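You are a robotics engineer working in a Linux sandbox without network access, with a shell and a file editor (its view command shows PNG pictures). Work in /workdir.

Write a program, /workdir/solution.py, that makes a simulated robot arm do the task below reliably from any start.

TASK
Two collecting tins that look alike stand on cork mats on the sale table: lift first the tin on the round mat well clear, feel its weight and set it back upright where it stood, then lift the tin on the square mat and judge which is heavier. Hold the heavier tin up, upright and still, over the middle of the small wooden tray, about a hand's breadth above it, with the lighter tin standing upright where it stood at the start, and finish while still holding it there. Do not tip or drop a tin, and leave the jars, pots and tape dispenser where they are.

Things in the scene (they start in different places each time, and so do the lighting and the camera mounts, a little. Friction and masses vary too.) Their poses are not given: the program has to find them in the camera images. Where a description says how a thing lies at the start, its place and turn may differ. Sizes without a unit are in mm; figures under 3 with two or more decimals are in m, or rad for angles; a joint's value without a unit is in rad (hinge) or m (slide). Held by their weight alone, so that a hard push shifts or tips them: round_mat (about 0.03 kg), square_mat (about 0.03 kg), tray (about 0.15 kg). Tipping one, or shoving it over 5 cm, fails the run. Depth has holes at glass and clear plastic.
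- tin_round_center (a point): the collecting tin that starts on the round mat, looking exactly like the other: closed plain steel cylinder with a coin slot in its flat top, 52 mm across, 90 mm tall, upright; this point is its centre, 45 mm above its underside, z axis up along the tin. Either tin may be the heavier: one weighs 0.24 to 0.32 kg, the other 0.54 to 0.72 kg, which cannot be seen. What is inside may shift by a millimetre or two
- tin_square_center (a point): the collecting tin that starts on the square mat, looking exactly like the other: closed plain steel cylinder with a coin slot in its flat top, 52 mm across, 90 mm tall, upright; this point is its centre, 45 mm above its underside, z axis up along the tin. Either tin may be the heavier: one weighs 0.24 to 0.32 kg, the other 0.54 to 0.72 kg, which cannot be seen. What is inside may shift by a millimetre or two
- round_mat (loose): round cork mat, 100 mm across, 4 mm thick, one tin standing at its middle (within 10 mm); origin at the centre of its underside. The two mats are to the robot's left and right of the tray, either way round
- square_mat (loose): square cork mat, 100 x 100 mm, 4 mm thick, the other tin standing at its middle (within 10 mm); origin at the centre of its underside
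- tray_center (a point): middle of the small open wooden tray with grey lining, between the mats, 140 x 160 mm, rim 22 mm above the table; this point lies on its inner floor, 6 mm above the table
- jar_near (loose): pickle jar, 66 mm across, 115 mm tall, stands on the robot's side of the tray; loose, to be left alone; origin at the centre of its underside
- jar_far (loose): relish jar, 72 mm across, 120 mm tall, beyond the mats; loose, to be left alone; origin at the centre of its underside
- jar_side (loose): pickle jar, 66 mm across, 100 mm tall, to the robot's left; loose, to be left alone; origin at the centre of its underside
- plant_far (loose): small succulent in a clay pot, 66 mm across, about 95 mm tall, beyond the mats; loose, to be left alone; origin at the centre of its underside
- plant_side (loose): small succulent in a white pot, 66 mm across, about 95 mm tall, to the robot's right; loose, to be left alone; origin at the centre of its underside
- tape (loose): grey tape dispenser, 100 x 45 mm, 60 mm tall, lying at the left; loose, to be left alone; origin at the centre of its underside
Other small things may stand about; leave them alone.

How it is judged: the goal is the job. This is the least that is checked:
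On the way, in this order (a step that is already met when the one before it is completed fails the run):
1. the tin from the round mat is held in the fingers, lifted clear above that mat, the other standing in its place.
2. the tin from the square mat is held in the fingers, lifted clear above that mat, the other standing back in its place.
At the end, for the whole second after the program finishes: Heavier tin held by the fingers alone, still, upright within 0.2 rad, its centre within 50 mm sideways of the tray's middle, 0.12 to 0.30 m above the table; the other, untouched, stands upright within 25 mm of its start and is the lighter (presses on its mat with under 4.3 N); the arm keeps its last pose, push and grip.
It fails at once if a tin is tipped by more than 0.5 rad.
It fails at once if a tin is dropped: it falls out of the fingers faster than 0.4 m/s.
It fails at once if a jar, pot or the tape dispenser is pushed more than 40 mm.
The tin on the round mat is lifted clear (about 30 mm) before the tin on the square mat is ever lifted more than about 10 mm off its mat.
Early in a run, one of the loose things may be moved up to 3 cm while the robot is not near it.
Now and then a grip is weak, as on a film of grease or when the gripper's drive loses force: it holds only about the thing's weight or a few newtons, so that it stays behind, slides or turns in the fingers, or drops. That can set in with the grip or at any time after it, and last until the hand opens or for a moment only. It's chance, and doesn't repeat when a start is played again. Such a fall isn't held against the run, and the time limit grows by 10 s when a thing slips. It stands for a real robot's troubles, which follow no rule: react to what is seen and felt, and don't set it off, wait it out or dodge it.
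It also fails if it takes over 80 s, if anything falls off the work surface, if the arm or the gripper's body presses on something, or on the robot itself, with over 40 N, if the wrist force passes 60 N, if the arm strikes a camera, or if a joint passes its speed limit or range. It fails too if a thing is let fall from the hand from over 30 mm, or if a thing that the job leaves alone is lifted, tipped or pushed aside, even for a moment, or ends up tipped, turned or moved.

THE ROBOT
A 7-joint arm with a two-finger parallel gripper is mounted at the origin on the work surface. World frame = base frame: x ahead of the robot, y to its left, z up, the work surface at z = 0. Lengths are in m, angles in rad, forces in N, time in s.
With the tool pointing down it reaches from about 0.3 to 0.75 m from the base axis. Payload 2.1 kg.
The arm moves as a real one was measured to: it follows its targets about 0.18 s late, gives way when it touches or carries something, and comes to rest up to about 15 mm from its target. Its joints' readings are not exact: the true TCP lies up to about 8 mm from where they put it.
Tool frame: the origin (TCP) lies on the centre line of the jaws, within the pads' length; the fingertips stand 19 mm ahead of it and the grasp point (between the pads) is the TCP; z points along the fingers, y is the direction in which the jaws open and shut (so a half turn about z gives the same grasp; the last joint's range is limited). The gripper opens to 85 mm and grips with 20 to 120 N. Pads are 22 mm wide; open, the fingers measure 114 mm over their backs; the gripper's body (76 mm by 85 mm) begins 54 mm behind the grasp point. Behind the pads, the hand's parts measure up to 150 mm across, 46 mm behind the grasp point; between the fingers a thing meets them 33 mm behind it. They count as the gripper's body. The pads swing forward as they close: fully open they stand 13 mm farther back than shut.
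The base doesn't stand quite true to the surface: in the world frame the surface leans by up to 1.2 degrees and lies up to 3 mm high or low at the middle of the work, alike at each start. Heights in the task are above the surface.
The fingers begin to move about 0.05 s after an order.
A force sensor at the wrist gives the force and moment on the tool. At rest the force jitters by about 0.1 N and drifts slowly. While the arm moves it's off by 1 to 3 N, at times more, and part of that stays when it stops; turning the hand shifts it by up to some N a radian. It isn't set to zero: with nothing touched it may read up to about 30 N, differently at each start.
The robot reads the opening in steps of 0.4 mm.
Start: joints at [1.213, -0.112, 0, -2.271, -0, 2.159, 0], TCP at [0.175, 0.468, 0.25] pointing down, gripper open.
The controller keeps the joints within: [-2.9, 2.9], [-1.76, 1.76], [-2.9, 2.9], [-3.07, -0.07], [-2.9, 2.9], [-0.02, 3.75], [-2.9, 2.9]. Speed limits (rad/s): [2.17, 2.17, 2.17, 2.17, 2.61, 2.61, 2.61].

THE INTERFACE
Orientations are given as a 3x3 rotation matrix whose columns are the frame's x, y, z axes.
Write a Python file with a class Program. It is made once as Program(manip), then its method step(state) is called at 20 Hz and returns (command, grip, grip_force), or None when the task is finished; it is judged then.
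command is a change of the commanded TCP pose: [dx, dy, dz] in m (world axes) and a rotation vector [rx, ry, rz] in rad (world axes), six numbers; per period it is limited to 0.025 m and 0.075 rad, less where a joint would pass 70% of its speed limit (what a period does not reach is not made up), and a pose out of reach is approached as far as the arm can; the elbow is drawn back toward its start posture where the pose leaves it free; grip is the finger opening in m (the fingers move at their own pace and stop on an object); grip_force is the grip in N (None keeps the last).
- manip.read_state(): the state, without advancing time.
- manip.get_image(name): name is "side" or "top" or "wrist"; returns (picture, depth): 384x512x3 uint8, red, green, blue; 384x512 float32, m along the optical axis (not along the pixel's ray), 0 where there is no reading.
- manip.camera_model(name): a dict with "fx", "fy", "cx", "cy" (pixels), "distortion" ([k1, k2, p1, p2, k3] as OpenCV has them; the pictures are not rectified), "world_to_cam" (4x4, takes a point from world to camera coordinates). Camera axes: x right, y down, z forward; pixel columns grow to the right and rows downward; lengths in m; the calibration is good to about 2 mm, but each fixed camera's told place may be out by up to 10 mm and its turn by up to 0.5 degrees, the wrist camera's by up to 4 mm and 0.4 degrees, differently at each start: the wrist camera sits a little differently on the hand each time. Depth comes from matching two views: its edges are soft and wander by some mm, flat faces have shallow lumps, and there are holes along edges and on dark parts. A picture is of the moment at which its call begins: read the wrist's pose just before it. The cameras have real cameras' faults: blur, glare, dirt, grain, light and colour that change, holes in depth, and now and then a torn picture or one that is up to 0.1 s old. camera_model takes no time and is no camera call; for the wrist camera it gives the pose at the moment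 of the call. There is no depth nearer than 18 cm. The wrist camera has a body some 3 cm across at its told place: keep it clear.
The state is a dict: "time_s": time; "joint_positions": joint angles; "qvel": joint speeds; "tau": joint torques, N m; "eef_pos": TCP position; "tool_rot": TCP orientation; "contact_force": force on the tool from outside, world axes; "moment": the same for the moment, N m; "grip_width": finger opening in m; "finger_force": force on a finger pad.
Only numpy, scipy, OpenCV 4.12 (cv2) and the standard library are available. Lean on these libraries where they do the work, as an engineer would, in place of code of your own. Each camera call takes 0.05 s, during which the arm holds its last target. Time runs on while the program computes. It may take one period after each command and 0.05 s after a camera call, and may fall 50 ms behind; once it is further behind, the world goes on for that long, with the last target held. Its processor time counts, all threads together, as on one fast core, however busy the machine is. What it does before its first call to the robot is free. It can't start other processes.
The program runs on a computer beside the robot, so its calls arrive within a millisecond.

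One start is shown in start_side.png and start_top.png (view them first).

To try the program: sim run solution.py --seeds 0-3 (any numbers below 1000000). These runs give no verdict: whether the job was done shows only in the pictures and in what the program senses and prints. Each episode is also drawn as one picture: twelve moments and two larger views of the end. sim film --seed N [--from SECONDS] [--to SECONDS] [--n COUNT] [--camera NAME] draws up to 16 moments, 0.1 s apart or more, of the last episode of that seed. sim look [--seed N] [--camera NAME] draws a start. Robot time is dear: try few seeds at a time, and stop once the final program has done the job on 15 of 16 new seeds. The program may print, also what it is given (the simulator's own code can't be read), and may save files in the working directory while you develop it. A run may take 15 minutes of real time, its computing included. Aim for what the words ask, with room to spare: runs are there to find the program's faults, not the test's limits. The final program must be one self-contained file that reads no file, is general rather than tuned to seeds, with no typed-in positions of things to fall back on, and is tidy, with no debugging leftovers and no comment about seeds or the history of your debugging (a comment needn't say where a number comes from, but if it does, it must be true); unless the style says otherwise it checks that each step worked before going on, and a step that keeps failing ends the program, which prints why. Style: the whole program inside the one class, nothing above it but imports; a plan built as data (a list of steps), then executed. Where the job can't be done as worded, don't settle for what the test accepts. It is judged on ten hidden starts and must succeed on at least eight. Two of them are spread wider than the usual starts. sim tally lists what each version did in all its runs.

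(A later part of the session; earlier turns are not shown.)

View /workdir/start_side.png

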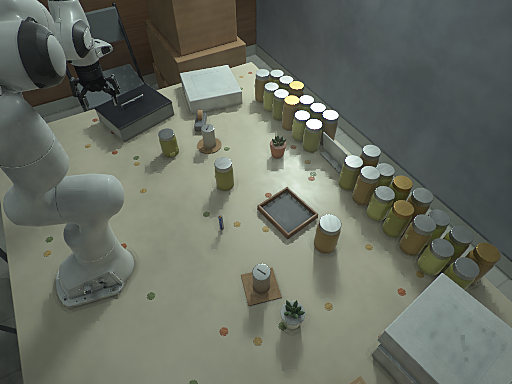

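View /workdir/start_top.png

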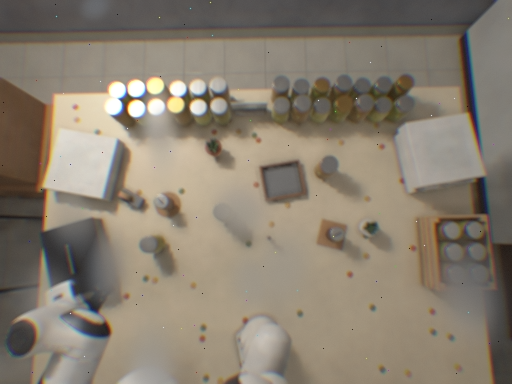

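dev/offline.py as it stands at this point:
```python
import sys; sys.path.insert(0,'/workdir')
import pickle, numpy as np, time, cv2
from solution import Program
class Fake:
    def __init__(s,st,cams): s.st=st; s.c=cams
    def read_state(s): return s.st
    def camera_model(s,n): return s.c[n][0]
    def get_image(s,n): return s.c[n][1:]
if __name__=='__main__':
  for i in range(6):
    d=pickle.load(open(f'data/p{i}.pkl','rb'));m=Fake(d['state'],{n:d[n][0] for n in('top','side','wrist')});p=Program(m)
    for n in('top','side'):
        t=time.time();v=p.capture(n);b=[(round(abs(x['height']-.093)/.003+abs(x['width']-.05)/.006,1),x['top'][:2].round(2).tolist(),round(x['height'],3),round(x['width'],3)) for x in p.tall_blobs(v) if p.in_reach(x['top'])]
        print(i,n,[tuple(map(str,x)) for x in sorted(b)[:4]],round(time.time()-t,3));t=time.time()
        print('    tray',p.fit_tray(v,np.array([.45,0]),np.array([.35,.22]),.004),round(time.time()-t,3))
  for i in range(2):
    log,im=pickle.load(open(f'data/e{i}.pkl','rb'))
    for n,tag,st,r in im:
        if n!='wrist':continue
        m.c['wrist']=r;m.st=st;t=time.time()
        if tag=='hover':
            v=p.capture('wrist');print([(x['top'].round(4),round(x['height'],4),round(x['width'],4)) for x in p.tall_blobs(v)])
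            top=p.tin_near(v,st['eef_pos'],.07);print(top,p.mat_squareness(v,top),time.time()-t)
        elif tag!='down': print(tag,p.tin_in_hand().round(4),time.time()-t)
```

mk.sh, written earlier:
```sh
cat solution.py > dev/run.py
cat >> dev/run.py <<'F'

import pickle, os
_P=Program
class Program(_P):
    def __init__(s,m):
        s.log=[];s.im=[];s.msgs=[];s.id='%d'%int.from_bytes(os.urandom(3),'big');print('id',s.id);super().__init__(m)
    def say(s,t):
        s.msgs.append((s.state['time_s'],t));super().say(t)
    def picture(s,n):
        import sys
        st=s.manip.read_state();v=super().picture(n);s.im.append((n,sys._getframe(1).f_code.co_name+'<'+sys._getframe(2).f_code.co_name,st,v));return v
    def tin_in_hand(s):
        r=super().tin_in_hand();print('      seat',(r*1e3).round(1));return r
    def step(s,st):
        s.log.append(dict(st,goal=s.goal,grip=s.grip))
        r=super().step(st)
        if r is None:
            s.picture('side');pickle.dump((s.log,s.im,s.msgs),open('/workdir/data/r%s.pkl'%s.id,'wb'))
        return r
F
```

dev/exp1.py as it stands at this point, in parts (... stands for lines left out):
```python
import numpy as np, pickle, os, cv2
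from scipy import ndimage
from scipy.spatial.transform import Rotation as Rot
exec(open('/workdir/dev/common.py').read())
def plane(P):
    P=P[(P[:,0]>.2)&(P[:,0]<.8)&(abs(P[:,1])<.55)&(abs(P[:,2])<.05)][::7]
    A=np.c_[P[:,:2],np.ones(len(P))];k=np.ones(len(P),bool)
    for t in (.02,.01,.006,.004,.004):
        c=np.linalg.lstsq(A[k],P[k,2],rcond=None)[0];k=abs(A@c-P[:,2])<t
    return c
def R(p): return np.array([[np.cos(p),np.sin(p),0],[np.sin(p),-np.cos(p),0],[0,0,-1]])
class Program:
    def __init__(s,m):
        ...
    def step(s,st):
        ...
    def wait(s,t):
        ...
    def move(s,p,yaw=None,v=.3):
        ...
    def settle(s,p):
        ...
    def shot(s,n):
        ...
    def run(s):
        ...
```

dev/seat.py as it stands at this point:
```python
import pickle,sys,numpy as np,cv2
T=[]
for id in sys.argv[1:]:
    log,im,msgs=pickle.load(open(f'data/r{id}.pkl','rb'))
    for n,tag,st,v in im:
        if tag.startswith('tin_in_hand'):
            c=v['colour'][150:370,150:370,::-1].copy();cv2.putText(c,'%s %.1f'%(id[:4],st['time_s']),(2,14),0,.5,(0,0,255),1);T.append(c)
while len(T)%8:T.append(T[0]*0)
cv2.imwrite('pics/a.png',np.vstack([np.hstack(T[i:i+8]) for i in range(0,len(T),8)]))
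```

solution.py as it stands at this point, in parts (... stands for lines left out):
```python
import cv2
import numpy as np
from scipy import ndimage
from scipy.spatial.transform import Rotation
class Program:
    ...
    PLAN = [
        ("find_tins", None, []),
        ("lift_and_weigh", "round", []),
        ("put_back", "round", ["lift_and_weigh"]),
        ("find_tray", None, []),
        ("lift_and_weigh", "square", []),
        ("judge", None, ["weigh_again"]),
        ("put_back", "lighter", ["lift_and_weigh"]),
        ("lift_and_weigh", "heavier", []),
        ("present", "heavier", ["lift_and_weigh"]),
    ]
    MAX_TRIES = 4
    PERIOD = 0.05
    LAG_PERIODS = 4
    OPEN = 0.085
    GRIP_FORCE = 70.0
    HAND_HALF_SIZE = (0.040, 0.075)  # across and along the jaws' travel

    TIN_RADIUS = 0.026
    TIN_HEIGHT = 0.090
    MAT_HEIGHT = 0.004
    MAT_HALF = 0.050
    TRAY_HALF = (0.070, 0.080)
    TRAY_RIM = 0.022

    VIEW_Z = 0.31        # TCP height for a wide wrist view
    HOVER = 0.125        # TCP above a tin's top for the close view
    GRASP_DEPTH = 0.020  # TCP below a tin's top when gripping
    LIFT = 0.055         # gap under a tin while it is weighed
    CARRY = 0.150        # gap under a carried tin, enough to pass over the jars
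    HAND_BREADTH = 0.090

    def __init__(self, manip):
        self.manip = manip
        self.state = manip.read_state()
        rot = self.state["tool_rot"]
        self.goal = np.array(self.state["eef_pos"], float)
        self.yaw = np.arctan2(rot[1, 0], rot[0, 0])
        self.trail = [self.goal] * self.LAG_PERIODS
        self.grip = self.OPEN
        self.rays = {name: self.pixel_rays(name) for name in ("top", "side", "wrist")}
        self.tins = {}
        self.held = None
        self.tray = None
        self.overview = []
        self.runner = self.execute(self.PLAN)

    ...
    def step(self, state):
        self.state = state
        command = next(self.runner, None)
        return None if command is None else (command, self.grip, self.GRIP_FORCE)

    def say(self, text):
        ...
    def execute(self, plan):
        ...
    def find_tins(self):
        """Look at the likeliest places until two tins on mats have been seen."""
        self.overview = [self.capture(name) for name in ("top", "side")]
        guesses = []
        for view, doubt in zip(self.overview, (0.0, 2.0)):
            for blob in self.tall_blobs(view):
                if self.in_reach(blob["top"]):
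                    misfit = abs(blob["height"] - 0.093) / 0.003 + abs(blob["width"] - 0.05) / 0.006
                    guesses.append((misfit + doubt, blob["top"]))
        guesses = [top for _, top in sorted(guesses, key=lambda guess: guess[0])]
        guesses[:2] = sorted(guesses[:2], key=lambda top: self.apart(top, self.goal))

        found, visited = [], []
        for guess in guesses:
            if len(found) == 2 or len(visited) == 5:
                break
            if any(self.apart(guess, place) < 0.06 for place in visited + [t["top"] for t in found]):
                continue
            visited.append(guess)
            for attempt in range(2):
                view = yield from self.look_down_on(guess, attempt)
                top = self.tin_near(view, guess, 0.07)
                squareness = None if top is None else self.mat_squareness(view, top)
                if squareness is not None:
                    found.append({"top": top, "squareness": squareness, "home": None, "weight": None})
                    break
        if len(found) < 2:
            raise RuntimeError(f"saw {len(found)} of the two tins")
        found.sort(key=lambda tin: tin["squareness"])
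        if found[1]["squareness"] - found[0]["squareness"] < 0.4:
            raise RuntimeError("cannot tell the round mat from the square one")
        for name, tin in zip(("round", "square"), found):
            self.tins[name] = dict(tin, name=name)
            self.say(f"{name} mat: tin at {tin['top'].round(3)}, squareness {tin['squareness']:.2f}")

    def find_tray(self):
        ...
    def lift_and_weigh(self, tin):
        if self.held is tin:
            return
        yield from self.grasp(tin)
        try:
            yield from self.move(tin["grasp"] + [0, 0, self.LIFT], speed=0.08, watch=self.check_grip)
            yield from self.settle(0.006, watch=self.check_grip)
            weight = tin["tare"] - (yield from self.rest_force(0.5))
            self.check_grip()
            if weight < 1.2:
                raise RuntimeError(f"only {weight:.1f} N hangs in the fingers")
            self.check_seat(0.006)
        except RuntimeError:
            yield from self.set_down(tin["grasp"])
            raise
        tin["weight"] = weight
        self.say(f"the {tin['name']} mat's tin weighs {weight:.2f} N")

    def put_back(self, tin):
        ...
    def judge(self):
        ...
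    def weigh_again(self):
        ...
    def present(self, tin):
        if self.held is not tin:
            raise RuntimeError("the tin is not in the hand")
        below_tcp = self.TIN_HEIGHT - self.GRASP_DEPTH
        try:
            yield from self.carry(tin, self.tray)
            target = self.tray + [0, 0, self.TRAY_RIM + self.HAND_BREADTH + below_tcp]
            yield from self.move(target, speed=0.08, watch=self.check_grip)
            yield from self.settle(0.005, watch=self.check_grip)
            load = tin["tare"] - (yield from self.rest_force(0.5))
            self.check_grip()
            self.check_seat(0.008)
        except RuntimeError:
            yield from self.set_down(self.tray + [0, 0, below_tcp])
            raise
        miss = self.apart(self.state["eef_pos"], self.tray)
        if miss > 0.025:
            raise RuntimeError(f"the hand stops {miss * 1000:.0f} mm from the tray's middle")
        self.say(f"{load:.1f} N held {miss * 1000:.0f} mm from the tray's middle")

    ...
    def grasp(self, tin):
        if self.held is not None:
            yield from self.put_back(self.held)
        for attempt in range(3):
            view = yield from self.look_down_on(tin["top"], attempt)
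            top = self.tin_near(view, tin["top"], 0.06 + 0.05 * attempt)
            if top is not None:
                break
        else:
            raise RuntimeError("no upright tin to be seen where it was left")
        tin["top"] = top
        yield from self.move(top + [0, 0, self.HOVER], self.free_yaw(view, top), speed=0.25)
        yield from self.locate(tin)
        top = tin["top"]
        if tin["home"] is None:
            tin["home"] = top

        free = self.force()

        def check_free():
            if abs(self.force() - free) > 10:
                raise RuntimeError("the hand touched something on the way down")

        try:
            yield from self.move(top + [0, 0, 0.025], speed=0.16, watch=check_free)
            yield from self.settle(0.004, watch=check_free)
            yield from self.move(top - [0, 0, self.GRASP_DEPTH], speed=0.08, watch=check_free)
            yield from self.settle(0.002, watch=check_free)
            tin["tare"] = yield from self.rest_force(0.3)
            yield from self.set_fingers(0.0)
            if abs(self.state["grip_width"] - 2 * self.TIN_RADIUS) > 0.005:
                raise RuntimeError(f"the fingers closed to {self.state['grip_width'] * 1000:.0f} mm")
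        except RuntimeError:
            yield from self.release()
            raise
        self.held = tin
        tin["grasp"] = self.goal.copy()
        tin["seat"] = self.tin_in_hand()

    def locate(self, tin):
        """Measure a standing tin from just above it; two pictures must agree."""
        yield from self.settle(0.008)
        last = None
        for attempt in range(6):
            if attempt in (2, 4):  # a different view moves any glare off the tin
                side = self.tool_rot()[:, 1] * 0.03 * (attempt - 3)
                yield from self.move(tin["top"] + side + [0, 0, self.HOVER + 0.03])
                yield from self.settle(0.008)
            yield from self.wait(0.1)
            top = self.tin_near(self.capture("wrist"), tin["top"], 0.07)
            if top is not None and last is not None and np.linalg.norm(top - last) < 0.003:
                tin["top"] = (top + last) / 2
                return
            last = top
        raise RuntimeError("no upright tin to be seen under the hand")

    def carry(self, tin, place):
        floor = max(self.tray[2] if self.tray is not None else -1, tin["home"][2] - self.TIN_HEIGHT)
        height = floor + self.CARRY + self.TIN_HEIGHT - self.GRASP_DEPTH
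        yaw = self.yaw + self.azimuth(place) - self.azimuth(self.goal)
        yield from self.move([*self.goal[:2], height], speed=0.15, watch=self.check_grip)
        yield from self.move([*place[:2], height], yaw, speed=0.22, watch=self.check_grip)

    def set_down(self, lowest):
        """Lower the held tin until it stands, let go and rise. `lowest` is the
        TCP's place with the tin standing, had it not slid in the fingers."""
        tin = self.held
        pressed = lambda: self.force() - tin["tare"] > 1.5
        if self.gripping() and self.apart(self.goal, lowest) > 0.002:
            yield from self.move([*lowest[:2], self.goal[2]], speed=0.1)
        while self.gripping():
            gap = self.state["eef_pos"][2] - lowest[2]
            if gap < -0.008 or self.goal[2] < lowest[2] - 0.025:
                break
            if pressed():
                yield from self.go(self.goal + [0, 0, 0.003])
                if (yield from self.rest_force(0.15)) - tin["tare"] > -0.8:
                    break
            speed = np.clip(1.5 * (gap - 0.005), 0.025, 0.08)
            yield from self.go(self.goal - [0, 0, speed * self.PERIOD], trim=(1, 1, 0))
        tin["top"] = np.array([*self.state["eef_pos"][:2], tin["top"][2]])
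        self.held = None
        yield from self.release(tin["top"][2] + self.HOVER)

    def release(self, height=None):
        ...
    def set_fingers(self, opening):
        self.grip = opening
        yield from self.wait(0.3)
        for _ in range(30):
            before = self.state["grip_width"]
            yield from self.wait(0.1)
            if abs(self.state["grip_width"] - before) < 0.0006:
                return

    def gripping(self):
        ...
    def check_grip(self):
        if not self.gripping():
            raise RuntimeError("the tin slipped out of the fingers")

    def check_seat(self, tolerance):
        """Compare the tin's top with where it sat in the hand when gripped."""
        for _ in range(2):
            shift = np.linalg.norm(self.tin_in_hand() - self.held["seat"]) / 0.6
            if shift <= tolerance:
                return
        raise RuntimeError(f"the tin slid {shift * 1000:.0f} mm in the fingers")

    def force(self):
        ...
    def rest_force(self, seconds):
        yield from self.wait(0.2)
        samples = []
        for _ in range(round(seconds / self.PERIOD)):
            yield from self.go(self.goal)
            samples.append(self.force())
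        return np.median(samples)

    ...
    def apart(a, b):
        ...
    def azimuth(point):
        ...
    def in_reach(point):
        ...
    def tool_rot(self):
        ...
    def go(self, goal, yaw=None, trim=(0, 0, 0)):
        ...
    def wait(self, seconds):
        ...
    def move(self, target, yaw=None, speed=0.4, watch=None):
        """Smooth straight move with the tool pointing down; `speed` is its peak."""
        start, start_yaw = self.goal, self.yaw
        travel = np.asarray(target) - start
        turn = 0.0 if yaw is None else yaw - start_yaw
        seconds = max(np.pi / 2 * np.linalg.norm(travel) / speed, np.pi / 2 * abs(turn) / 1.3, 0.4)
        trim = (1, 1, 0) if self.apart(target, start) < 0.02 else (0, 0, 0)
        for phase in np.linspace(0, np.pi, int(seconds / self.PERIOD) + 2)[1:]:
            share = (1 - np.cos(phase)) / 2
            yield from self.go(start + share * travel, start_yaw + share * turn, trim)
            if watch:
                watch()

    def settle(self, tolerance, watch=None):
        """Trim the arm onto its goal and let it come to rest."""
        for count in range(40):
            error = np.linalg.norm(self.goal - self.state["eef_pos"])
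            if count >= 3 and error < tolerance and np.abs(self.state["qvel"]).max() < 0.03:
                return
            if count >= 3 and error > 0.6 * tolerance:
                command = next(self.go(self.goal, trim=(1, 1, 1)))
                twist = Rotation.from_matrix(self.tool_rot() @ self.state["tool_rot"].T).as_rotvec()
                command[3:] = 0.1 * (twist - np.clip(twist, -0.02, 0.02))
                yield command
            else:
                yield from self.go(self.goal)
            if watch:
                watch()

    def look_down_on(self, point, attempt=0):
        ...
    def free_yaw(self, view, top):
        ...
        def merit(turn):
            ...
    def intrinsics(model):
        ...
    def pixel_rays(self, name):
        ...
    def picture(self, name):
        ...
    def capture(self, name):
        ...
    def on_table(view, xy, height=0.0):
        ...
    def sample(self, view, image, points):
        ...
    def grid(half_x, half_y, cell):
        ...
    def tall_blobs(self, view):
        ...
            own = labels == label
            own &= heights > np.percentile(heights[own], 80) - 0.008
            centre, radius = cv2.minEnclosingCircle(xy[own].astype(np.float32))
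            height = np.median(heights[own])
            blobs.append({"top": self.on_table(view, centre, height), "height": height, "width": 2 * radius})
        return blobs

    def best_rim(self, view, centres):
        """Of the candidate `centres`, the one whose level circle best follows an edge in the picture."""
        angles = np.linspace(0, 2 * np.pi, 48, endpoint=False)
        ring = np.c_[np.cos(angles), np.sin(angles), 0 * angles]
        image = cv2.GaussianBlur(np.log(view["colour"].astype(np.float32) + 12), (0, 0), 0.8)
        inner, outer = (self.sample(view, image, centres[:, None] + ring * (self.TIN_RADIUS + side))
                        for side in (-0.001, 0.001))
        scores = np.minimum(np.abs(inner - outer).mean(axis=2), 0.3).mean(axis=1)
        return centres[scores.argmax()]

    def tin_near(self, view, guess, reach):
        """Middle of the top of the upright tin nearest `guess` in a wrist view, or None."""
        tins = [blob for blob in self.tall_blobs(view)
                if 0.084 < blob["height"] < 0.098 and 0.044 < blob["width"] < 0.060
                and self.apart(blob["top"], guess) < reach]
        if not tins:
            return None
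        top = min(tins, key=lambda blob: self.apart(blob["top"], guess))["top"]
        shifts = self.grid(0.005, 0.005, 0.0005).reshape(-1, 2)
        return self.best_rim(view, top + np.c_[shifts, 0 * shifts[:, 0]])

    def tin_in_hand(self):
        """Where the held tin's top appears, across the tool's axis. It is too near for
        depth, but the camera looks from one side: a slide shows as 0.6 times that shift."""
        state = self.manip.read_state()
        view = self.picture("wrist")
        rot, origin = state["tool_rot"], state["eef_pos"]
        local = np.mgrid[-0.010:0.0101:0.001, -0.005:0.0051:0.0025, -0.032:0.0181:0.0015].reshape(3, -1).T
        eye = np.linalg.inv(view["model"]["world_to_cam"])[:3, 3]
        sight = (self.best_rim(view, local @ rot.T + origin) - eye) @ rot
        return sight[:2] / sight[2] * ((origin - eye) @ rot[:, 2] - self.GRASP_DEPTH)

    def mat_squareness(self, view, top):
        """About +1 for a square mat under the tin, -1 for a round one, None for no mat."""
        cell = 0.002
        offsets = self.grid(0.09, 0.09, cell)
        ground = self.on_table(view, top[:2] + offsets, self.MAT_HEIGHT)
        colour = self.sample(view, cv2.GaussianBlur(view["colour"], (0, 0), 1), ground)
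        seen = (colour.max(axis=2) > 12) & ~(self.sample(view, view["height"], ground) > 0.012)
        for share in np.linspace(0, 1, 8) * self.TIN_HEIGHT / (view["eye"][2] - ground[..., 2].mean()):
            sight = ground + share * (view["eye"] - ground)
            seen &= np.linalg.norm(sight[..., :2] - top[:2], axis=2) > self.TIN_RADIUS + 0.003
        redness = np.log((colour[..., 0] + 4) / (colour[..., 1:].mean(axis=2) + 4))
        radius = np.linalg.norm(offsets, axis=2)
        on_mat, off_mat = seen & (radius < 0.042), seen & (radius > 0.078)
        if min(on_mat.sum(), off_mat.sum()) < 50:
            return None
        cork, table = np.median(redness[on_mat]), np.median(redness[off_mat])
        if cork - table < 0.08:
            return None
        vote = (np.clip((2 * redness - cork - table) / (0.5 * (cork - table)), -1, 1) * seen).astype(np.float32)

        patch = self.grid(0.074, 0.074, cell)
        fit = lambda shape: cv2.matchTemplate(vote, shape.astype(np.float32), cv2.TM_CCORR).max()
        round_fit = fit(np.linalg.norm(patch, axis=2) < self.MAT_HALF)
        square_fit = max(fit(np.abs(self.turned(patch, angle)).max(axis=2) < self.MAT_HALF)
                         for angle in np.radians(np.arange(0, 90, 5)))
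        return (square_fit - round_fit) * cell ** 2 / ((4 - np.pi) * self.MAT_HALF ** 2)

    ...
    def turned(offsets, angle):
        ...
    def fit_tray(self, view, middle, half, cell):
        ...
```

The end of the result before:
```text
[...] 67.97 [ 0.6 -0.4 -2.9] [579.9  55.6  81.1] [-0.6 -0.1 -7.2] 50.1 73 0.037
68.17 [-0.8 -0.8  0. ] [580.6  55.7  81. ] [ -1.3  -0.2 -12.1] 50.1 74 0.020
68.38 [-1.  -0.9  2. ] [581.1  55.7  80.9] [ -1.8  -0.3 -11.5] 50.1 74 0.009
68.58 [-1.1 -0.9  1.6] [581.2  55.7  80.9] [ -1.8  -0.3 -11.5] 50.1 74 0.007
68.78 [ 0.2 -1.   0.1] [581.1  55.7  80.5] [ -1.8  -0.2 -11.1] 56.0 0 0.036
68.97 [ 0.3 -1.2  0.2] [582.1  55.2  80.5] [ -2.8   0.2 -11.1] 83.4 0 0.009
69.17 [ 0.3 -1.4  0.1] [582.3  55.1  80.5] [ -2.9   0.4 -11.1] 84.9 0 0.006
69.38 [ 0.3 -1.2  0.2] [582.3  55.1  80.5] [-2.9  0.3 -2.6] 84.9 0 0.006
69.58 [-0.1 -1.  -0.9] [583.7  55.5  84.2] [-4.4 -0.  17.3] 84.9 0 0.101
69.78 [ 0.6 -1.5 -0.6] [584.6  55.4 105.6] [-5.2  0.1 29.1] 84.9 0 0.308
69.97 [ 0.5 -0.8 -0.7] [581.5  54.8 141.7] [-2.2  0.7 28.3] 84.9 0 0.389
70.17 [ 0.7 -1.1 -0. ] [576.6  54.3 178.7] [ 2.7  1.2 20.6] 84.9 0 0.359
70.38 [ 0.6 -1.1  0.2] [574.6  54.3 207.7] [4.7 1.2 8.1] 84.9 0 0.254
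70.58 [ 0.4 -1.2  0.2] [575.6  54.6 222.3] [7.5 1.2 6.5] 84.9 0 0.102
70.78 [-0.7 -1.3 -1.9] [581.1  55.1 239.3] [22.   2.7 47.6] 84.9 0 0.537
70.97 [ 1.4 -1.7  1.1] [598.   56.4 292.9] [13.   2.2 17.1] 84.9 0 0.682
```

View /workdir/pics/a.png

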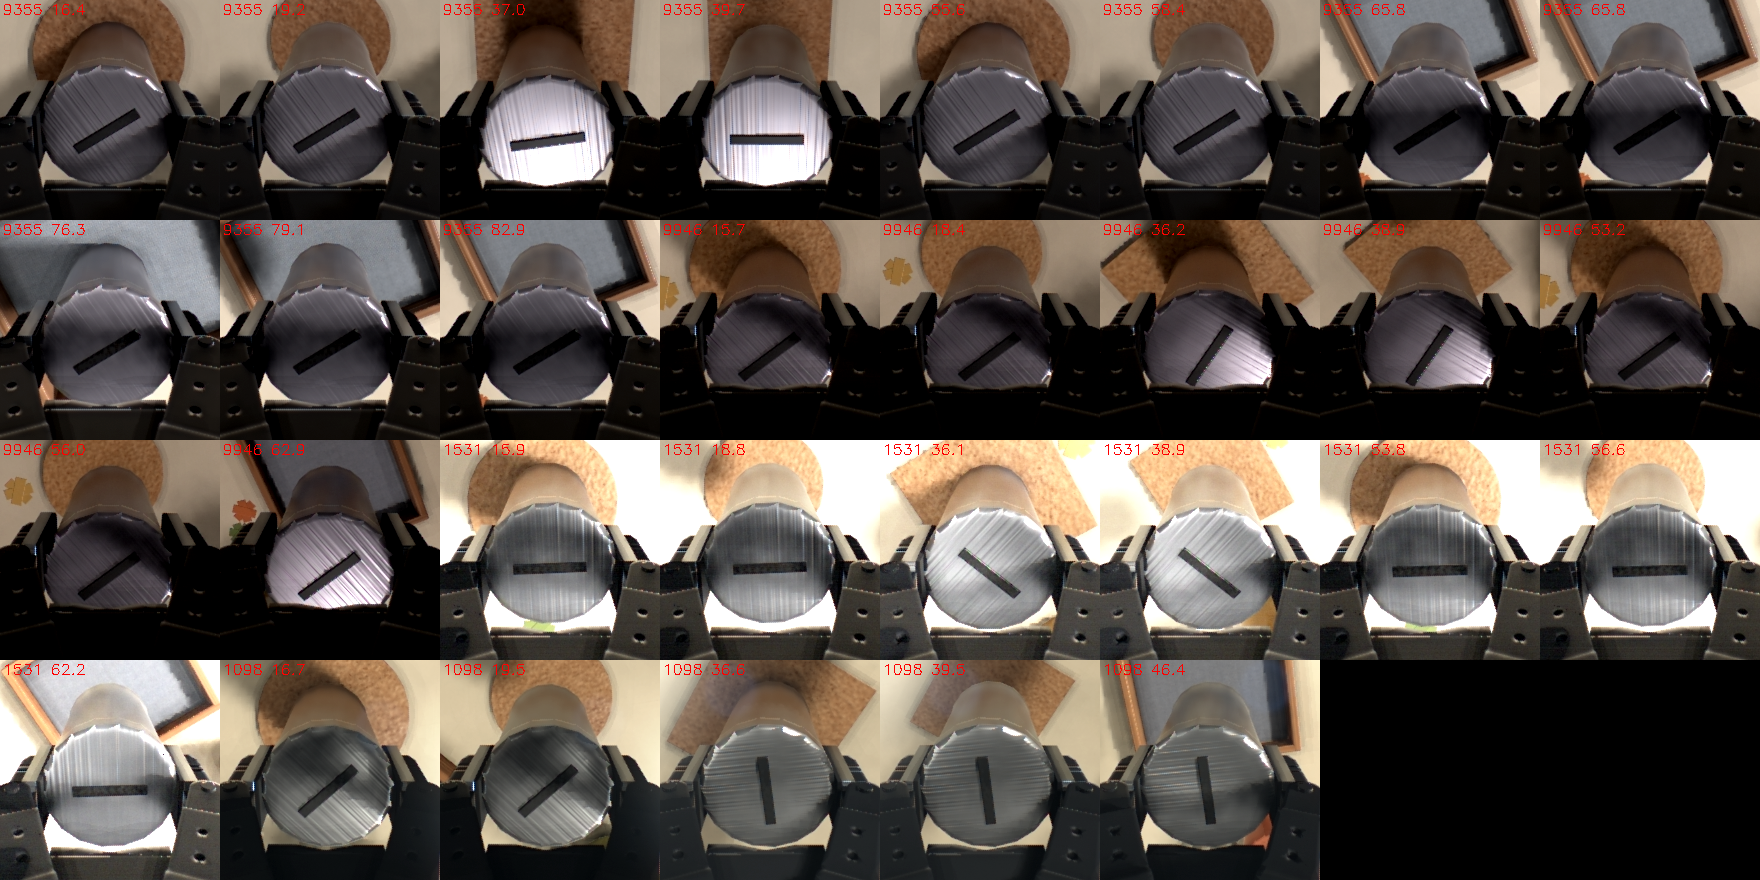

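```bash
cd /workdir; python3 - <<'E'
import re
s=open('solution.py').read()
def between(a,b,new):
    global s
    i=s.index(a);j=s.index(b,i);s=s[:i]+new+s[j:]
def rep(a,b):
    global s
    assert a in s,a
    s=s.replace(a,b)
between('    def best_rim(','    def tin_near(','''    def find_slot(self, view, middle, axes, reach):
        """Find the dark coin slot in the plane through `middle` spanned by `axes` (2 x 3).
        Returns its contrast and its offset from `middle` along those axes."""
        cell, margin = 0.0005, 0.020
        offsets = self.grid(reach + margin, reach + margin, cell)
        grey = np.log(self.sample(view, view["colour"].mean(axis=2), middle + offsets @ axes) + 6)
        patch = self.grid(margin, margin, cell)
        mean = lambda part: cv2.matchTemplate(grey, (part / part.sum()).astype(np.float32), cv2.TM_CCORR)
        best = (-np.inf, None)
        for angle in np.radians(np.arange(0, 180, 7.5)):
            along, across = np.moveaxis(self.turned(patch, angle), -1, 0)
            contrasts = []
            for end in (along, -along):  # each half must be darker than both its flanks and its tip
                half = (end > 0.002) & (end < self.SLOT_HALF[0])
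                slot = mean(half & (np.abs(across) < 0.0012))
                flanks = [mean(half & (np.abs(across + side) < 0.001)) for side in (-0.004, 0.004)]
                tip = mean((np.abs(end - self.SLOT_HALF[0] - 0.003) < 0.0015) & (np.abs(across) < 0.002))
                contrasts += [np.minimum(*flanks) - slot, tip - slot]
            _, score, _, (column, row) = cv2.minMaxLoc(np.min(contrasts, axis=0) + np.mean(contrasts, axis=0))
            if score > best[0]:
                best = (score, offsets[row + len(patch) // 2, column + len(patch) // 2])
        return best[0] / 2, best[1]

''')
rep('''        top = min(tins, key=lambda blob: self.apart(blob["top"], guess))["top"]
        shifts = self.grid(0.005, 0.005, 0.0005).reshape(-1, 2)
        return self.best_rim(view, top + np.c_[shifts, 0 * shifts[:, 0]])
''','''        return min(tins, key=lambda blob: self.apart(blob["top"], guess))["top"]
''')
between('        view = self.picture("wrist")\n        rot, origin','    def mat_squareness','''        view = self.picture("wrist")
        axes = state["tool_rot"].T
        return self.find_slot(view, state["eef_pos"] - self.GRASP_DEPTH * axes[2], axes[:2], 0.016)[1]

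''')
rep('    MAT_HEIGHT =','    SLOT_HALF = (0.014, 0.002)\n    MAT_HEIGHT =')
open('solution.py','w').write(s)
E
cat > dev/seat.py <<'E'
import sys; sys.path.insert(0,'/workdir/dev')
from offline import *
T=[]
for id in sys.argv[1:]:
    log,im,msgs=pickle.load(open(f'data/r{id}.pkl','rb'))
    m=Fake(log[0],{n:(im[0][3]['model'],) for n in('top','side','wrist')});p=Program(m)
    for n,tag,st,v in im:
        if tag.startswith('tin_in_hand'):
            ax=st['tool_rot'].T;mid=st['eef_pos']-.02*ax[2];t=time.process_time()
            sc,o=p.find_slot(v,mid,ax[:2],.016);t=time.process_time()-t
            c=p.sample(v,v['colour'],mid+p.grid(.0365,.0365,1/3000)@ax[:2])[...,::-1];c=(255*(c/255)**.6).astype(np.uint8).copy()
            cv2.circle(c,(int(109+o[1]*3000),int(109+o[0]*3000)),3,(0,255,0),-1)
            cv2.putText(c,'%s %.1f %.2f %.1f %.1f'%(id[:4],st['time_s'],sc,*(o*1e3)),(2,14),0,.45,(0,0,255),1);T.append(c)
print(t)
while len(T)%8:T.append(T[0]*0)
cv2.imwrite('pics/a.png',np.vstack([np.hstack(T[i:i+8]) for i in range(0,len(T),8)]))
E
python3 dev/seat.py 9355612 9946646 15317536 10984481
```

View /workdir/pics/a.png

```text
1.208342924
```

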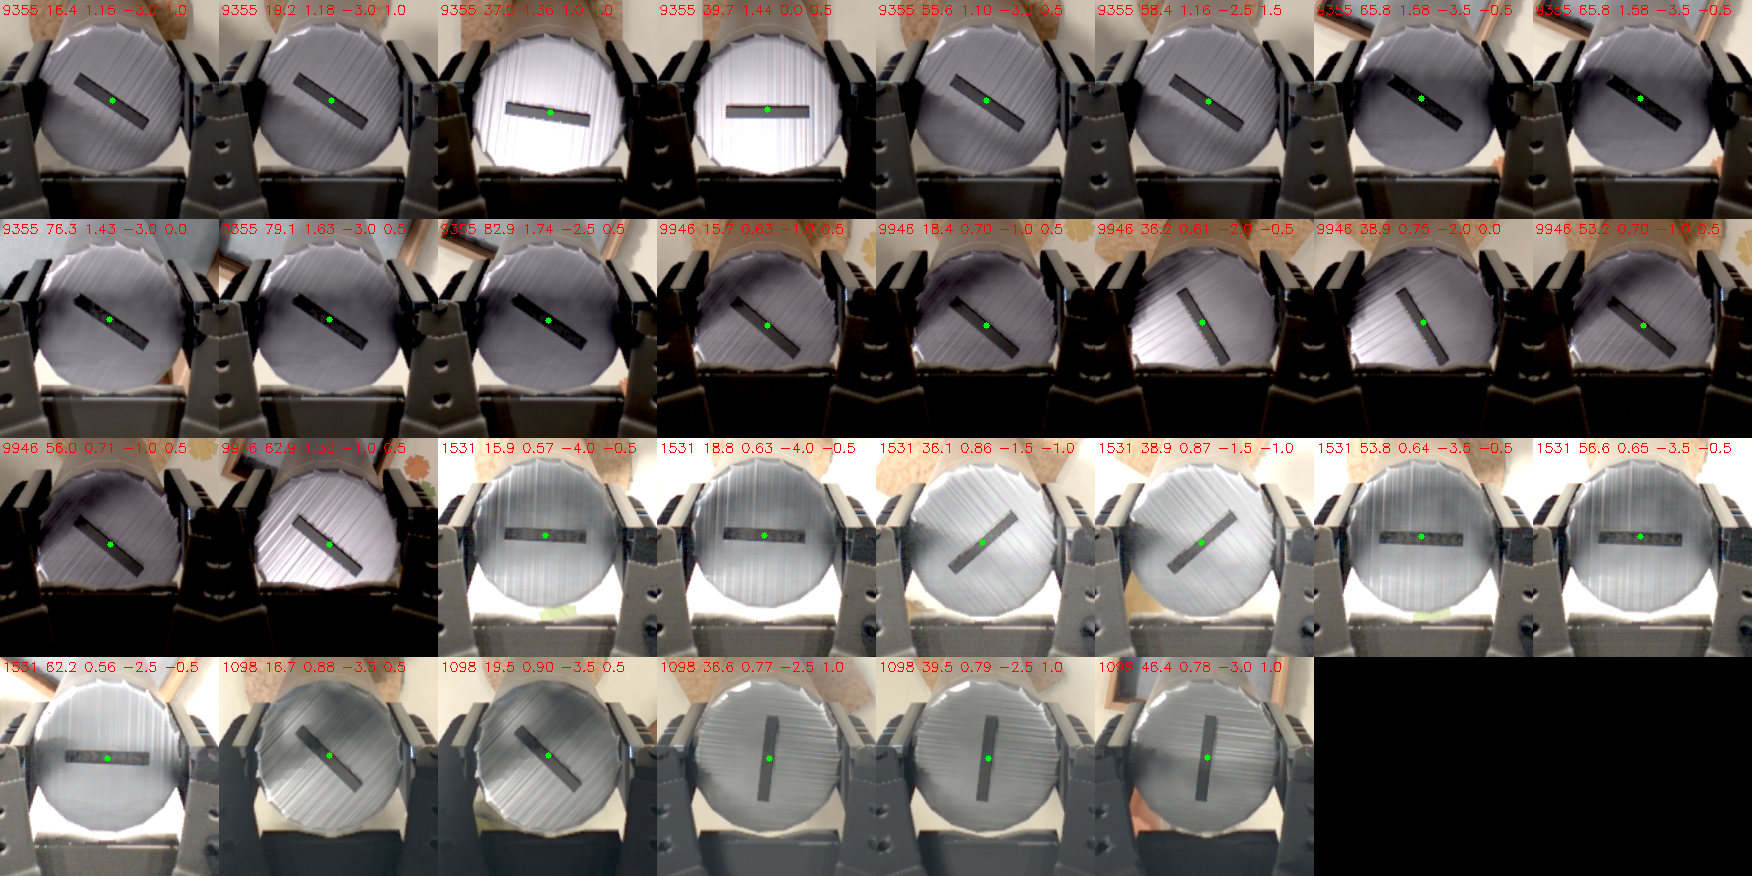

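```bash
cd /workdir; python3 - <<'E'
s=open('solution.py').read()
def between(a,b,new):
    global s
    i=s.index(a);j=s.index(b,i);s=s[:i]+new+s[j:]
def rep(a,b):
    global s
    assert a in s,a
    s=s.replace(a,b)
between('        cell, margin = 0.0005','    def mat_squareness','''        cell = 0.0005
        offsets = self.grid(reach + 0.02, reach + 0.02, cell)
        grey = np.log(self.sample(view, view["colour"].mean(axis=2), middle + offsets @ axes) + 6)
        within = np.linalg.norm(offsets, axis=2) <= reach
        size = len(grey)
        shift = lambda image, along, across: np.roll(image, (round(along / cell), round(across / cell)), (0, 1))
        best = (-np.inf, None)
        for degrees in np.arange(0, 180, 7.5):
            turn = cv2.getRotationMatrix2D((size // 2, size // 2), degrees, 1)
            upright = cv2.warpAffine(grey, turn, (size, size), borderMode=cv2.BORDER_REPLICATE)
            bars, dots = cv2.blur(upright, (5, 23)), cv2.blur(upright, (7, 5))
            contrasts = []
            for end in (-1, 1):  # each half of the slot is darker than its flanks and the lid beyond it
                along = end * 0.55 * self.SLOT_HALF
                slot = shift(bars, along, 0)
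                contrasts.append(np.minimum(shift(bars, along, 0.004), shift(bars, along, -0.004)) - slot)
                contrasts.append(shift(dots, end * (self.SLOT_HALF + 0.003), 0) - slot)
            scores = (np.min(contrasts, axis=0) + np.mean(contrasts, axis=0)) / 2
            _, score, _, peak = cv2.minMaxLoc(scores, within.astype(np.uint8))
            if score > best[0]:
                column, row = cv2.invertAffineTransform(turn) @ [*peak, 1] - size // 2
                best = (score, np.array([row, column]) * cell)
        return best

    def tin_near(self, view, guess, reach):
        """Middle of the top of the upright tin nearest `guess` in a wrist view, or None."""
        tins = [blob["top"] for blob in self.tall_blobs(view)
                if 0.084 < blob["height"] < 0.098 and 0.048 < blob["width"] < 0.060
                and self.apart(blob["top"], guess) < reach]
        if tins:
            return min(tins, key=lambda top: self.apart(top, guess))
        # Glare can leave the lid without depth; its coin slot still shows.
        lid_height = self.TIN_HEIGHT + self.MAT_HEIGHT
        contrast, offset = self.find_slot(view, self.on_table(view, guess[:2], lid_height), np.eye(3)[:2], 0.05)
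        top = self.on_table(view, guess[:2] + offset, lid_height)
        lid = self.sample(view, view["height"], self.on_table(view, top[:2] + self.grid(0.014, 0.014, 0.002), lid_height))
        return top if contrast > 0.25 and np.mean(np.abs(lid - lid_height) > 0.012) < 0.1 else None

    def tin_in_hand(self):
        """Where the held tin's slot appears, across the tool's axis. It is too near for depth,
        but the camera looks from one side, so a slide shows as a shift about 0.6 times as long."""
        state = self.manip.read_state()
        view = self.picture("wrist")
        axes = state["tool_rot"].T
        return self.find_slot(view, state["eef_pos"] - self.GRASP_DEPTH * axes[2], axes[:2], 0.018)[1]

''')
rep('SLOT_HALF = (0.014, 0.002)','SLOT_HALF = 0.014')
rep('''        self.manip = manip
''','''        cv2.setNumThreads(1)
        self.manip = manip
''')
rep('''        self.state = state
        command''','''        elapsed = max(state["time_s"] - self.state["time_s"], self.PERIOD)
        self.speed = np.linalg.norm(state["eef_pos"] - self.state["eef_pos"]) / elapsed
        self.state = state
        command''')
rep('''        self.grip = self.OPEN
        self.rays''','''        self.speed = 0.0
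        self.grip = self.OPEN
        self.rays''')
rep('np.abs(self.state["qvel"]).max() < 0.03','self.speed < 0.008')
between('        seconds = max(np.pi / 2','            yield from self.go(start + share','''        cruise = max(np.linalg.norm(travel) / speed, abs(turn) / 1.2)
        pace = np.convolve(np.ones(int(cruise / self.PERIOD) + 1), np.hanning(10)[1:-1])
        trim = (1, 1, 0) if self.apart(target, start) < 0.02 else (0, 0, 0)
        for share in np.cumsum(pace) / pace.sum():
''')
rep('LIFT = 0.055         # gap under a tin while it is weighed','LIFT = 0.068         # rise for weighing; the loaded arm sags by up to 20 mm of it')
rep('''speed=0.08, watch=self.check_grip)
            yield from self.settle(0.006, watch=self.check_grip)
            weight = tin["tare"] - (yield from self.rest_force(0.5))''','''speed=0.08, watch=self.check_grip)
            yield from self.settle(0.025, watch=self.check_grip)
            weight = tin["tare"] - (yield from self.rest_force(0.4))''')
rep('''            if count >= 3 and error > 0.6''','''            if count >= 3 and error > 0.8''')
rep('''speed=0.22, watch''','''speed=0.2, watch''')
rep('''            yield from self.settle(0.002, watch=check_free)
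            tin["tare"] = yield from self.rest_force(0.3)''','''            yield from self.settle(0.003, watch=check_free)
            tin["tare"] = yield from self.rest_force(0.25)''')
rep('''        yield from self.wait(0.2)
        samples''','''        yield from self.wait(0.1)
        samples''')
rep('''self.settle(0.004, watch=check_free)''','''self.settle(0.007, watch=check_free)''')
rep('''[0, 0, 0.025], speed=0.16''','''[0, 0, 0.025], speed=0.18''')
between('''        for attempt in range(3):
            view = yield from self.look_down_on(tin["top"]''','''        if tin["home"] is None''','''        if tin["yaw"] is None:
            yield from self.survey(tin)
        yield from self.move(tin["top"] + [0, 0, self.HOVER], tin["yaw"])
        yield from self.locate(tin)
        top = tin["top"]
''')
rep('''    def locate(self, tin):''','''    def survey(self, tin):
        """Find the tin and its neighbours from well above and choose the turn of the hand."""
        for attempt in range(3):
            view = yield from self.look_down_on(tin["top"], attempt)
            top = self.tin_near(view, tin["top"], 0.06 + 0.05 * attempt)
            if top is not None:
                tin.update(top=top, yaw=self.free_yaw(view, top))
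                return
        raise RuntimeError("no upright tin to be seen where it was left")

    def locate(self, tin):''')
rep('''        raise RuntimeError("no upright tin to be seen under''','''        tin["yaw"] = None
        raise RuntimeError("no upright tin to be seen under''')
rep('''found.append({"top": top, "squareness": squareness, "home": None, "weight": None})''','''found.append({"top": top, "squareness": squareness})''')
rep('dict(tin, name=name)','dict(tin, name=name, home=None, yaw=None, weight=None)')
rep('''        self.held = None
        yield from self.release(''','''        if not self.gripping() or self.apart(tin["top"], tin["home"]) > 0.02:
            tin["yaw"] = None
        self.held = None
        yield from self.release(''')
rep('''            yield from self.set_down(self.tray + [0, 0, below_tcp])
''','''            spots = (self.tray + [0, 0, below_tcp], tin["grasp"])
            yield from self.set_down(min(spots, key=lambda spot: self.apart(spot, self.goal)))
''')
rep('''            raise RuntimeError("the tin slipped out of the fingers")
''','''            raise RuntimeError("the tin slipped out of the fingers")
        if self.state["finger_force"] < 0.25 * self.GRIP_FORCE:
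            raise RuntimeError(f"the grip fell to {self.state['finger_force']:.0f} N")
''')
open('solution.py','w').write(s)
E
cat > dev/wide.py <<'E'
import sys; sys.path.insert(0,'/workdir/dev')
from offline import *
for id in sys.argv[1:]:
    log,im,msgs=pickle.load(open(f'data/r{id}.pkl','rb'))
    m=Fake(log[0],{n:(next(x for x in im if x[0]==n)[3]['model'],) for n in('top','side','wrist')});p=Program(m)
    for n,tag,st,v in im:
        if n=='wrist' and tag.startswith('capture'):
            m.c['wrist']=(v['model'],v['colour'],v['depth']);V=p.capture('wrist')
            b=[x for x in p.tall_blobs(V) if p.apart(x['top'],st['eef_pos'])<.07]
            t=time.process_time();g=st['eef_pos'][:2]*(1-(.03/np.hypot(*st['eef_pos'][:2]) if 'look' in tag else 0));sc,o=p.find_slot(V,p.on_table(V,g,.094),np.eye(3)[:2],.05);t=time.process_time()-t
            print(id,'%.1f'%st['time_s'],tag[8:14],[(round(x['height']*1e3,1).item(),round(x['width']*1e3,1),((g+o-x['top'][:2])*1e3).round(1).tolist()) for x in b],'%.2f %.2f'%(sc,t))
E
python3 dev/seat.py 9355612 9946646;  python3 dev/wide.py 9355612 9946646 15317536; sh dev/mk.sh; sim run dev/run.py --seeds 6-9
```

View /workdir/pics/a.png

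```text
0.02513004299999988
9355612 3.8 look_d [(93.2, 52.5, [0.2, -0.1])] 1.12 0.11
9355612 8.0 look_d [(92.9, 52.2, [0.2, 0.5])] 1.25 0.12
9355612 10.5 look_d [(92.8, 51.6, [0.1, 0.0])] 1.20 0.11
9355612 12.3 locate [(92.9, 53.6, [-1.0, -0.4])] 1.40 0.11
9355612 12.4 locate [(92.9, 53.5, [-0.6, 0.7])] 1.41 0.12
9355612 25.2 locate [(92.9, 53.0, [-0.8, -0.6])] 1.40 0.11
9355612 25.4 locate [(92.9, 53.5, [-0.4, 0.9])] 1.39 0.08
9355612 29.1 look_d [] 0.93 0.08
9355612 30.2 look_d [(93.1, 52.3, [-1.1, -0.4])] 1.10 0.08
9355612 33.6 locate [(93.1, 53.9, [-0.0, -0.7])] 1.19 0.08
9355612 33.8 locate [(93.0, 53.3, [-0.8, -0.7])] 1.20 0.10
9355612 45.0 locate [(93.1, 53.4, [-0.0, -0.7])] 1.20 0.08
9355612 45.2 locate [(93.1, 54.1, [-0.5, -1.5])] 1.13 0.08
9355612 49.8 look_d [(92.9, 51.1, [0.2, 0.4])] 1.26 0.08
9355612 51.6 locate [(92.8, 53.5, [-0.7, 0.8])] 1.44 0.08
9355612 51.7 locate [(92.9, 53.4, [-0.6, 0.8])] 1.44 0.08
9355612 71.3 look_d [(93.9, 51.0, [0.0, 0.5])] 1.25 0.09
9355612 72.3 locate [(93.9, 53.4, [-0.7, -0.2])] 1.22 0.08
9355612 72.5 locate [(93.9, 53.1, [-0.5, -0.1])] 1.23 0.10
9946646 3.8 look_d [(92.9, 51.7, [0.2, -0.0])] 1.48 0.08
9946646 8.0 look_d [(92.6, 51.4, [0.2, -0.1])] 1.60 0.08
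9946646 10.5 look_d [(92.7, 52.1, [-0.1, -0.6])] 1.66 0.08
9946646 12.2 locate [(92.8, 52.9, [-0.2, -0.5])] 1.73 0.08
9946646 12.3 locate [(92.8, 52.8, [-0.4, -0.1])] 1.73 0.08
9946646 24.4 locate [(92.8, 52.9, [-0.1, -0.6])] 1.68 0.09
9946646 24.6 locate [(92.8, 53.2, [-0.1, -0.7])] 1.72 0.10
9946646 28.4 look_d [] 0.93 0.09
9946646 31.7 look_d [(92.9, 52.3, [-0.9, -0.3])] 1.41 0.09
9946646 32.7 locate [(92.9, 54.0, [-0.2, -1.1])] 1.18 0.09
9946646 32.9 locate [(93.0, 53.7, [-0.6, 0.5])] 1.22 0.09
9946646 43.2 locate [(92.9, 54.0, [-1.4, -0.7])] 1.26 0.09
9946646 43.4 locate [(93.0, 53.1, [-1.2, -0.6])] 1.24 0.09
9946646 47.7 look_d [(92.7, 51.2, [0.8, -0.5])] 1.62 0.09
9946646 49.7 locate [(92.8, 52.9, [-0.3, -0.4])] 1.69 0.09
9946646 49.9 locate [(92.8, 53.1, [0.0, -1.0])] 1.66 0.09
15317536 3.6 look_d [(92.7, 51.9, [-0.3, 0.3])] 0.79 0.08
15317536 7.5 look_d [(92.7, 51.3, [-0.5, 0.3])] 0.92 0.08
15317536 11.3 look_d [(92.6, 51.1, [-1.3, 1.1])] 0.82 0.09
15317536 12.4 locate [(92.7, 52.6, [-0.8, 0.1])] 0.81 0.08
15317536 12.6 locate [(92.7, 52.4, [-0.5, 0.2])] 0.84 0.09
15317536 24.2 locate [(92.7, 53.0, [-0.5, -0.4])] 0.82 0.08
15317536 24.4 locate [(92.7, 53.2, [-0.1, -0.9])] 0.83 0.08
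15317536 27.4 look_d [] 0.48 0.09
15317536 30.6 look_d [(92.8, 51.6, [-0.1, 0.5])] 0.88 0.08
15317536 32.1 locate [(92.8, 52.7, [-0.6, 0.3])] 0.90 0.09
15317536 32.2 locate [(92.7, 53.0, [-0.3, -0.1])] 0.89 0.08
15317536 43.8 locate [(92.7, 53.6, [-0.7, -0.4])] 0.89 0.09
15317536 43.9 locate [(92.8, 52.8, [-0.7, 0.4])] 0.87 0.09
15317536 47.8 look_d [(92.5, 51.4, [-1.6, 0.9])] 0.85 0.08
15317536 49.8 locate [(92.7, 53.1, [-1.0, 0.2])] 0.83 0.08
15317536 49.9 locate [(92.7, 53.1, [-0.8, 0.1])] 0.84 0.09
seed 6: ran (35.02 s, 0.22 s of it while the program computed)
  peaks (forces smoothed over 0.04 s; joint_speed as a share of its limit): {'wrist_N': 8.9, 'joint_speed': 0.54}
  printed:
    id 14290348
    [  4.3 s] round mat: tin at [0.488 0.235 0.101], squareness -0.76
    [  4.3 s] square mat: tin at [ 0.479 -0.27   0.097], squareness 0.47
          seat [-4.5 -0.6]
          seat [-4.  -0.5]
    [ 13.0 s] the round mat's tin weighs 3.24 N
    [ 17.2 s] the round mat's tin stands 2 mm from its place
    [ 18.9 s] tray at [0.692 0.06  0.011], fit 0.72
          seat [-4.7  0.2]
          seat [-4.7 -0.5]
    [ 27.1 s] the square mat's tin weighs 6.65 N
    [ 27.1 s] the square mat's tin is the heavier
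    [ 27.1 s] the round mat's tin stands 2 mm from its place
          seat [-4.7 -0.5]
    [ 33.6 s] 6.7 N held 1 mm from the tray's middle
    [ 33.6 s] done: holding the heavier tin over the tray
seed 7: ran (48.12 s, 0.37 s of it while the program computed)
  peaks (forces smoothed over 0.04 s; joint_speed as a share of its limit): {'wrist_N': 10.45, 'joint_speed': 0.46}
  printed:
    id 14242614
    [  4.7 s] round mat: tin at [ 0.591 -0.223  0.099], squareness -0.83
    [  4.7 s] square mat: tin at [0.562 0.328 0.103], squareness 0.71
          seat [-1.2  2.2]
          seat [-1.2  2.2]
    [ 13.3 s] the round mat's tin weighs 6.49 N
    [ 17.8 s] the round mat's tin stands 4 mm from its place
    [ 19.2 s] tray at [ 0.464 -0.098  0.004], fit 0.66
          seat [-4.  2.]
          seat [-4.  2.]
    [ 29.1 s] the square mat's tin weighs 2.57 N
    [ 29.1 s] the round mat's tin is the heavier
    [ 33.7 s] the square mat's tin stands 4 mm from its place
          seat [-0.7  2.1]
          seat [-1.2  2.2]
    [ 41.7 s] the round mat's tin weighs 6.46 N
          seat [-0.8  1.6]
    [ 46.7 s] 6.8 N held 3 mm from the tray's middle
    [ 46.7 s] done: holding the heavier tin over the tray
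seed 8: ran (55.13 s, 0.43 s of it while the program computed)
  peaks (forces smoothed over 0.04 s; joint_speed as a share of its limit): {'wrist_N': 11.47, 'joint_speed': 0.34}
  printed:
    id 14878504
    [  4.7 s] round mat: tin at [0.512 0.237 0.1  ], squareness -0.82
    [  4.7 s] square mat: tin at [ 0.505 -0.361  0.095], squareness 0.80
          seat [-5.2  2.2]
    [ 13.9 s] lift_and_weigh(round) failed: the grip fell to 6 N
          seat [-1.8  2.4]
          seat [-1.8  2.4]
    [ 19.9 s] the round mat's tin weighs 6.29 N
    [ 24.7 s] the round mat's tin stands 2 mm from its place
    [ 26.5 s] tray at [ 0.541 -0.118  0.005], fit 0.74
          seat [-4.3  2.5]
          seat [-4.3  2.5]
    [ 34.9 s] the square mat's tin weighs 3.09 N
    [ 34.9 s] the round mat's tin is the heavier
    [ 39.3 s] the square mat's tin stands 5 mm from its place
          seat [-2.2  2.1]
          seat [-2.2  2.1]
    [ 47.4 s] the round mat's tin weighs 6.63 N
          seat [-1.9  1.7]
    [ 53.7 s] 6.6 N held 1 mm from the tray's middle
    [ 53.7 s] done: holding the heavier tin over the tray
seed 9: ran (32.82 s, 0.33 s of it while the program computed)
  peaks (forces smoothed over 0.04 s; joint_speed as a share of its limit): {'wrist_N': 8.97, 'joint_speed': 0.47}
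  printed:
    id 1776452
    [  4.0 s] round mat: tin at [ 0.495 -0.16   0.096], squareness -0.79
    [  4.0 s] square mat: tin at [0.436 0.303 0.099], squareness 0.82
          seat [-2.  -0.6]
          seat [-2.2 -0.1]
    [ 11.2 s] the round mat's tin weighs 3.12 N
    [ 15.4 s] the round mat's tin stands 1 mm from its place
    [ 17.1 s] tray at [0.635 0.02  0.006], fit 0.74
          seat [-4.  -1.5]
          seat [-4.  -1.5]
    [ 25.1 s] the square mat's tin weighs 5.75 N
    [ 25.1 s] the square mat's tin is the heavier
    [ 25.1 s] the round mat's tin stands 1 mm from its place
          seat [-4. -1.]
    [ 31.4 s] 5.7 N held 2 mm from the tray's middle
    [ 31.4 s] done: holding the heavier tin over the tray
seed 6 drawn, picture: /workdir/pics/film_16_6.png
seed 7 drawn, picture: /workdir/pics/film_16_7.png
seed 8 drawn, picture: /workdir/pics/film_16_8.png
seed 9 drawn, picture: /workdir/pics/film_16_9.png
4 run
```

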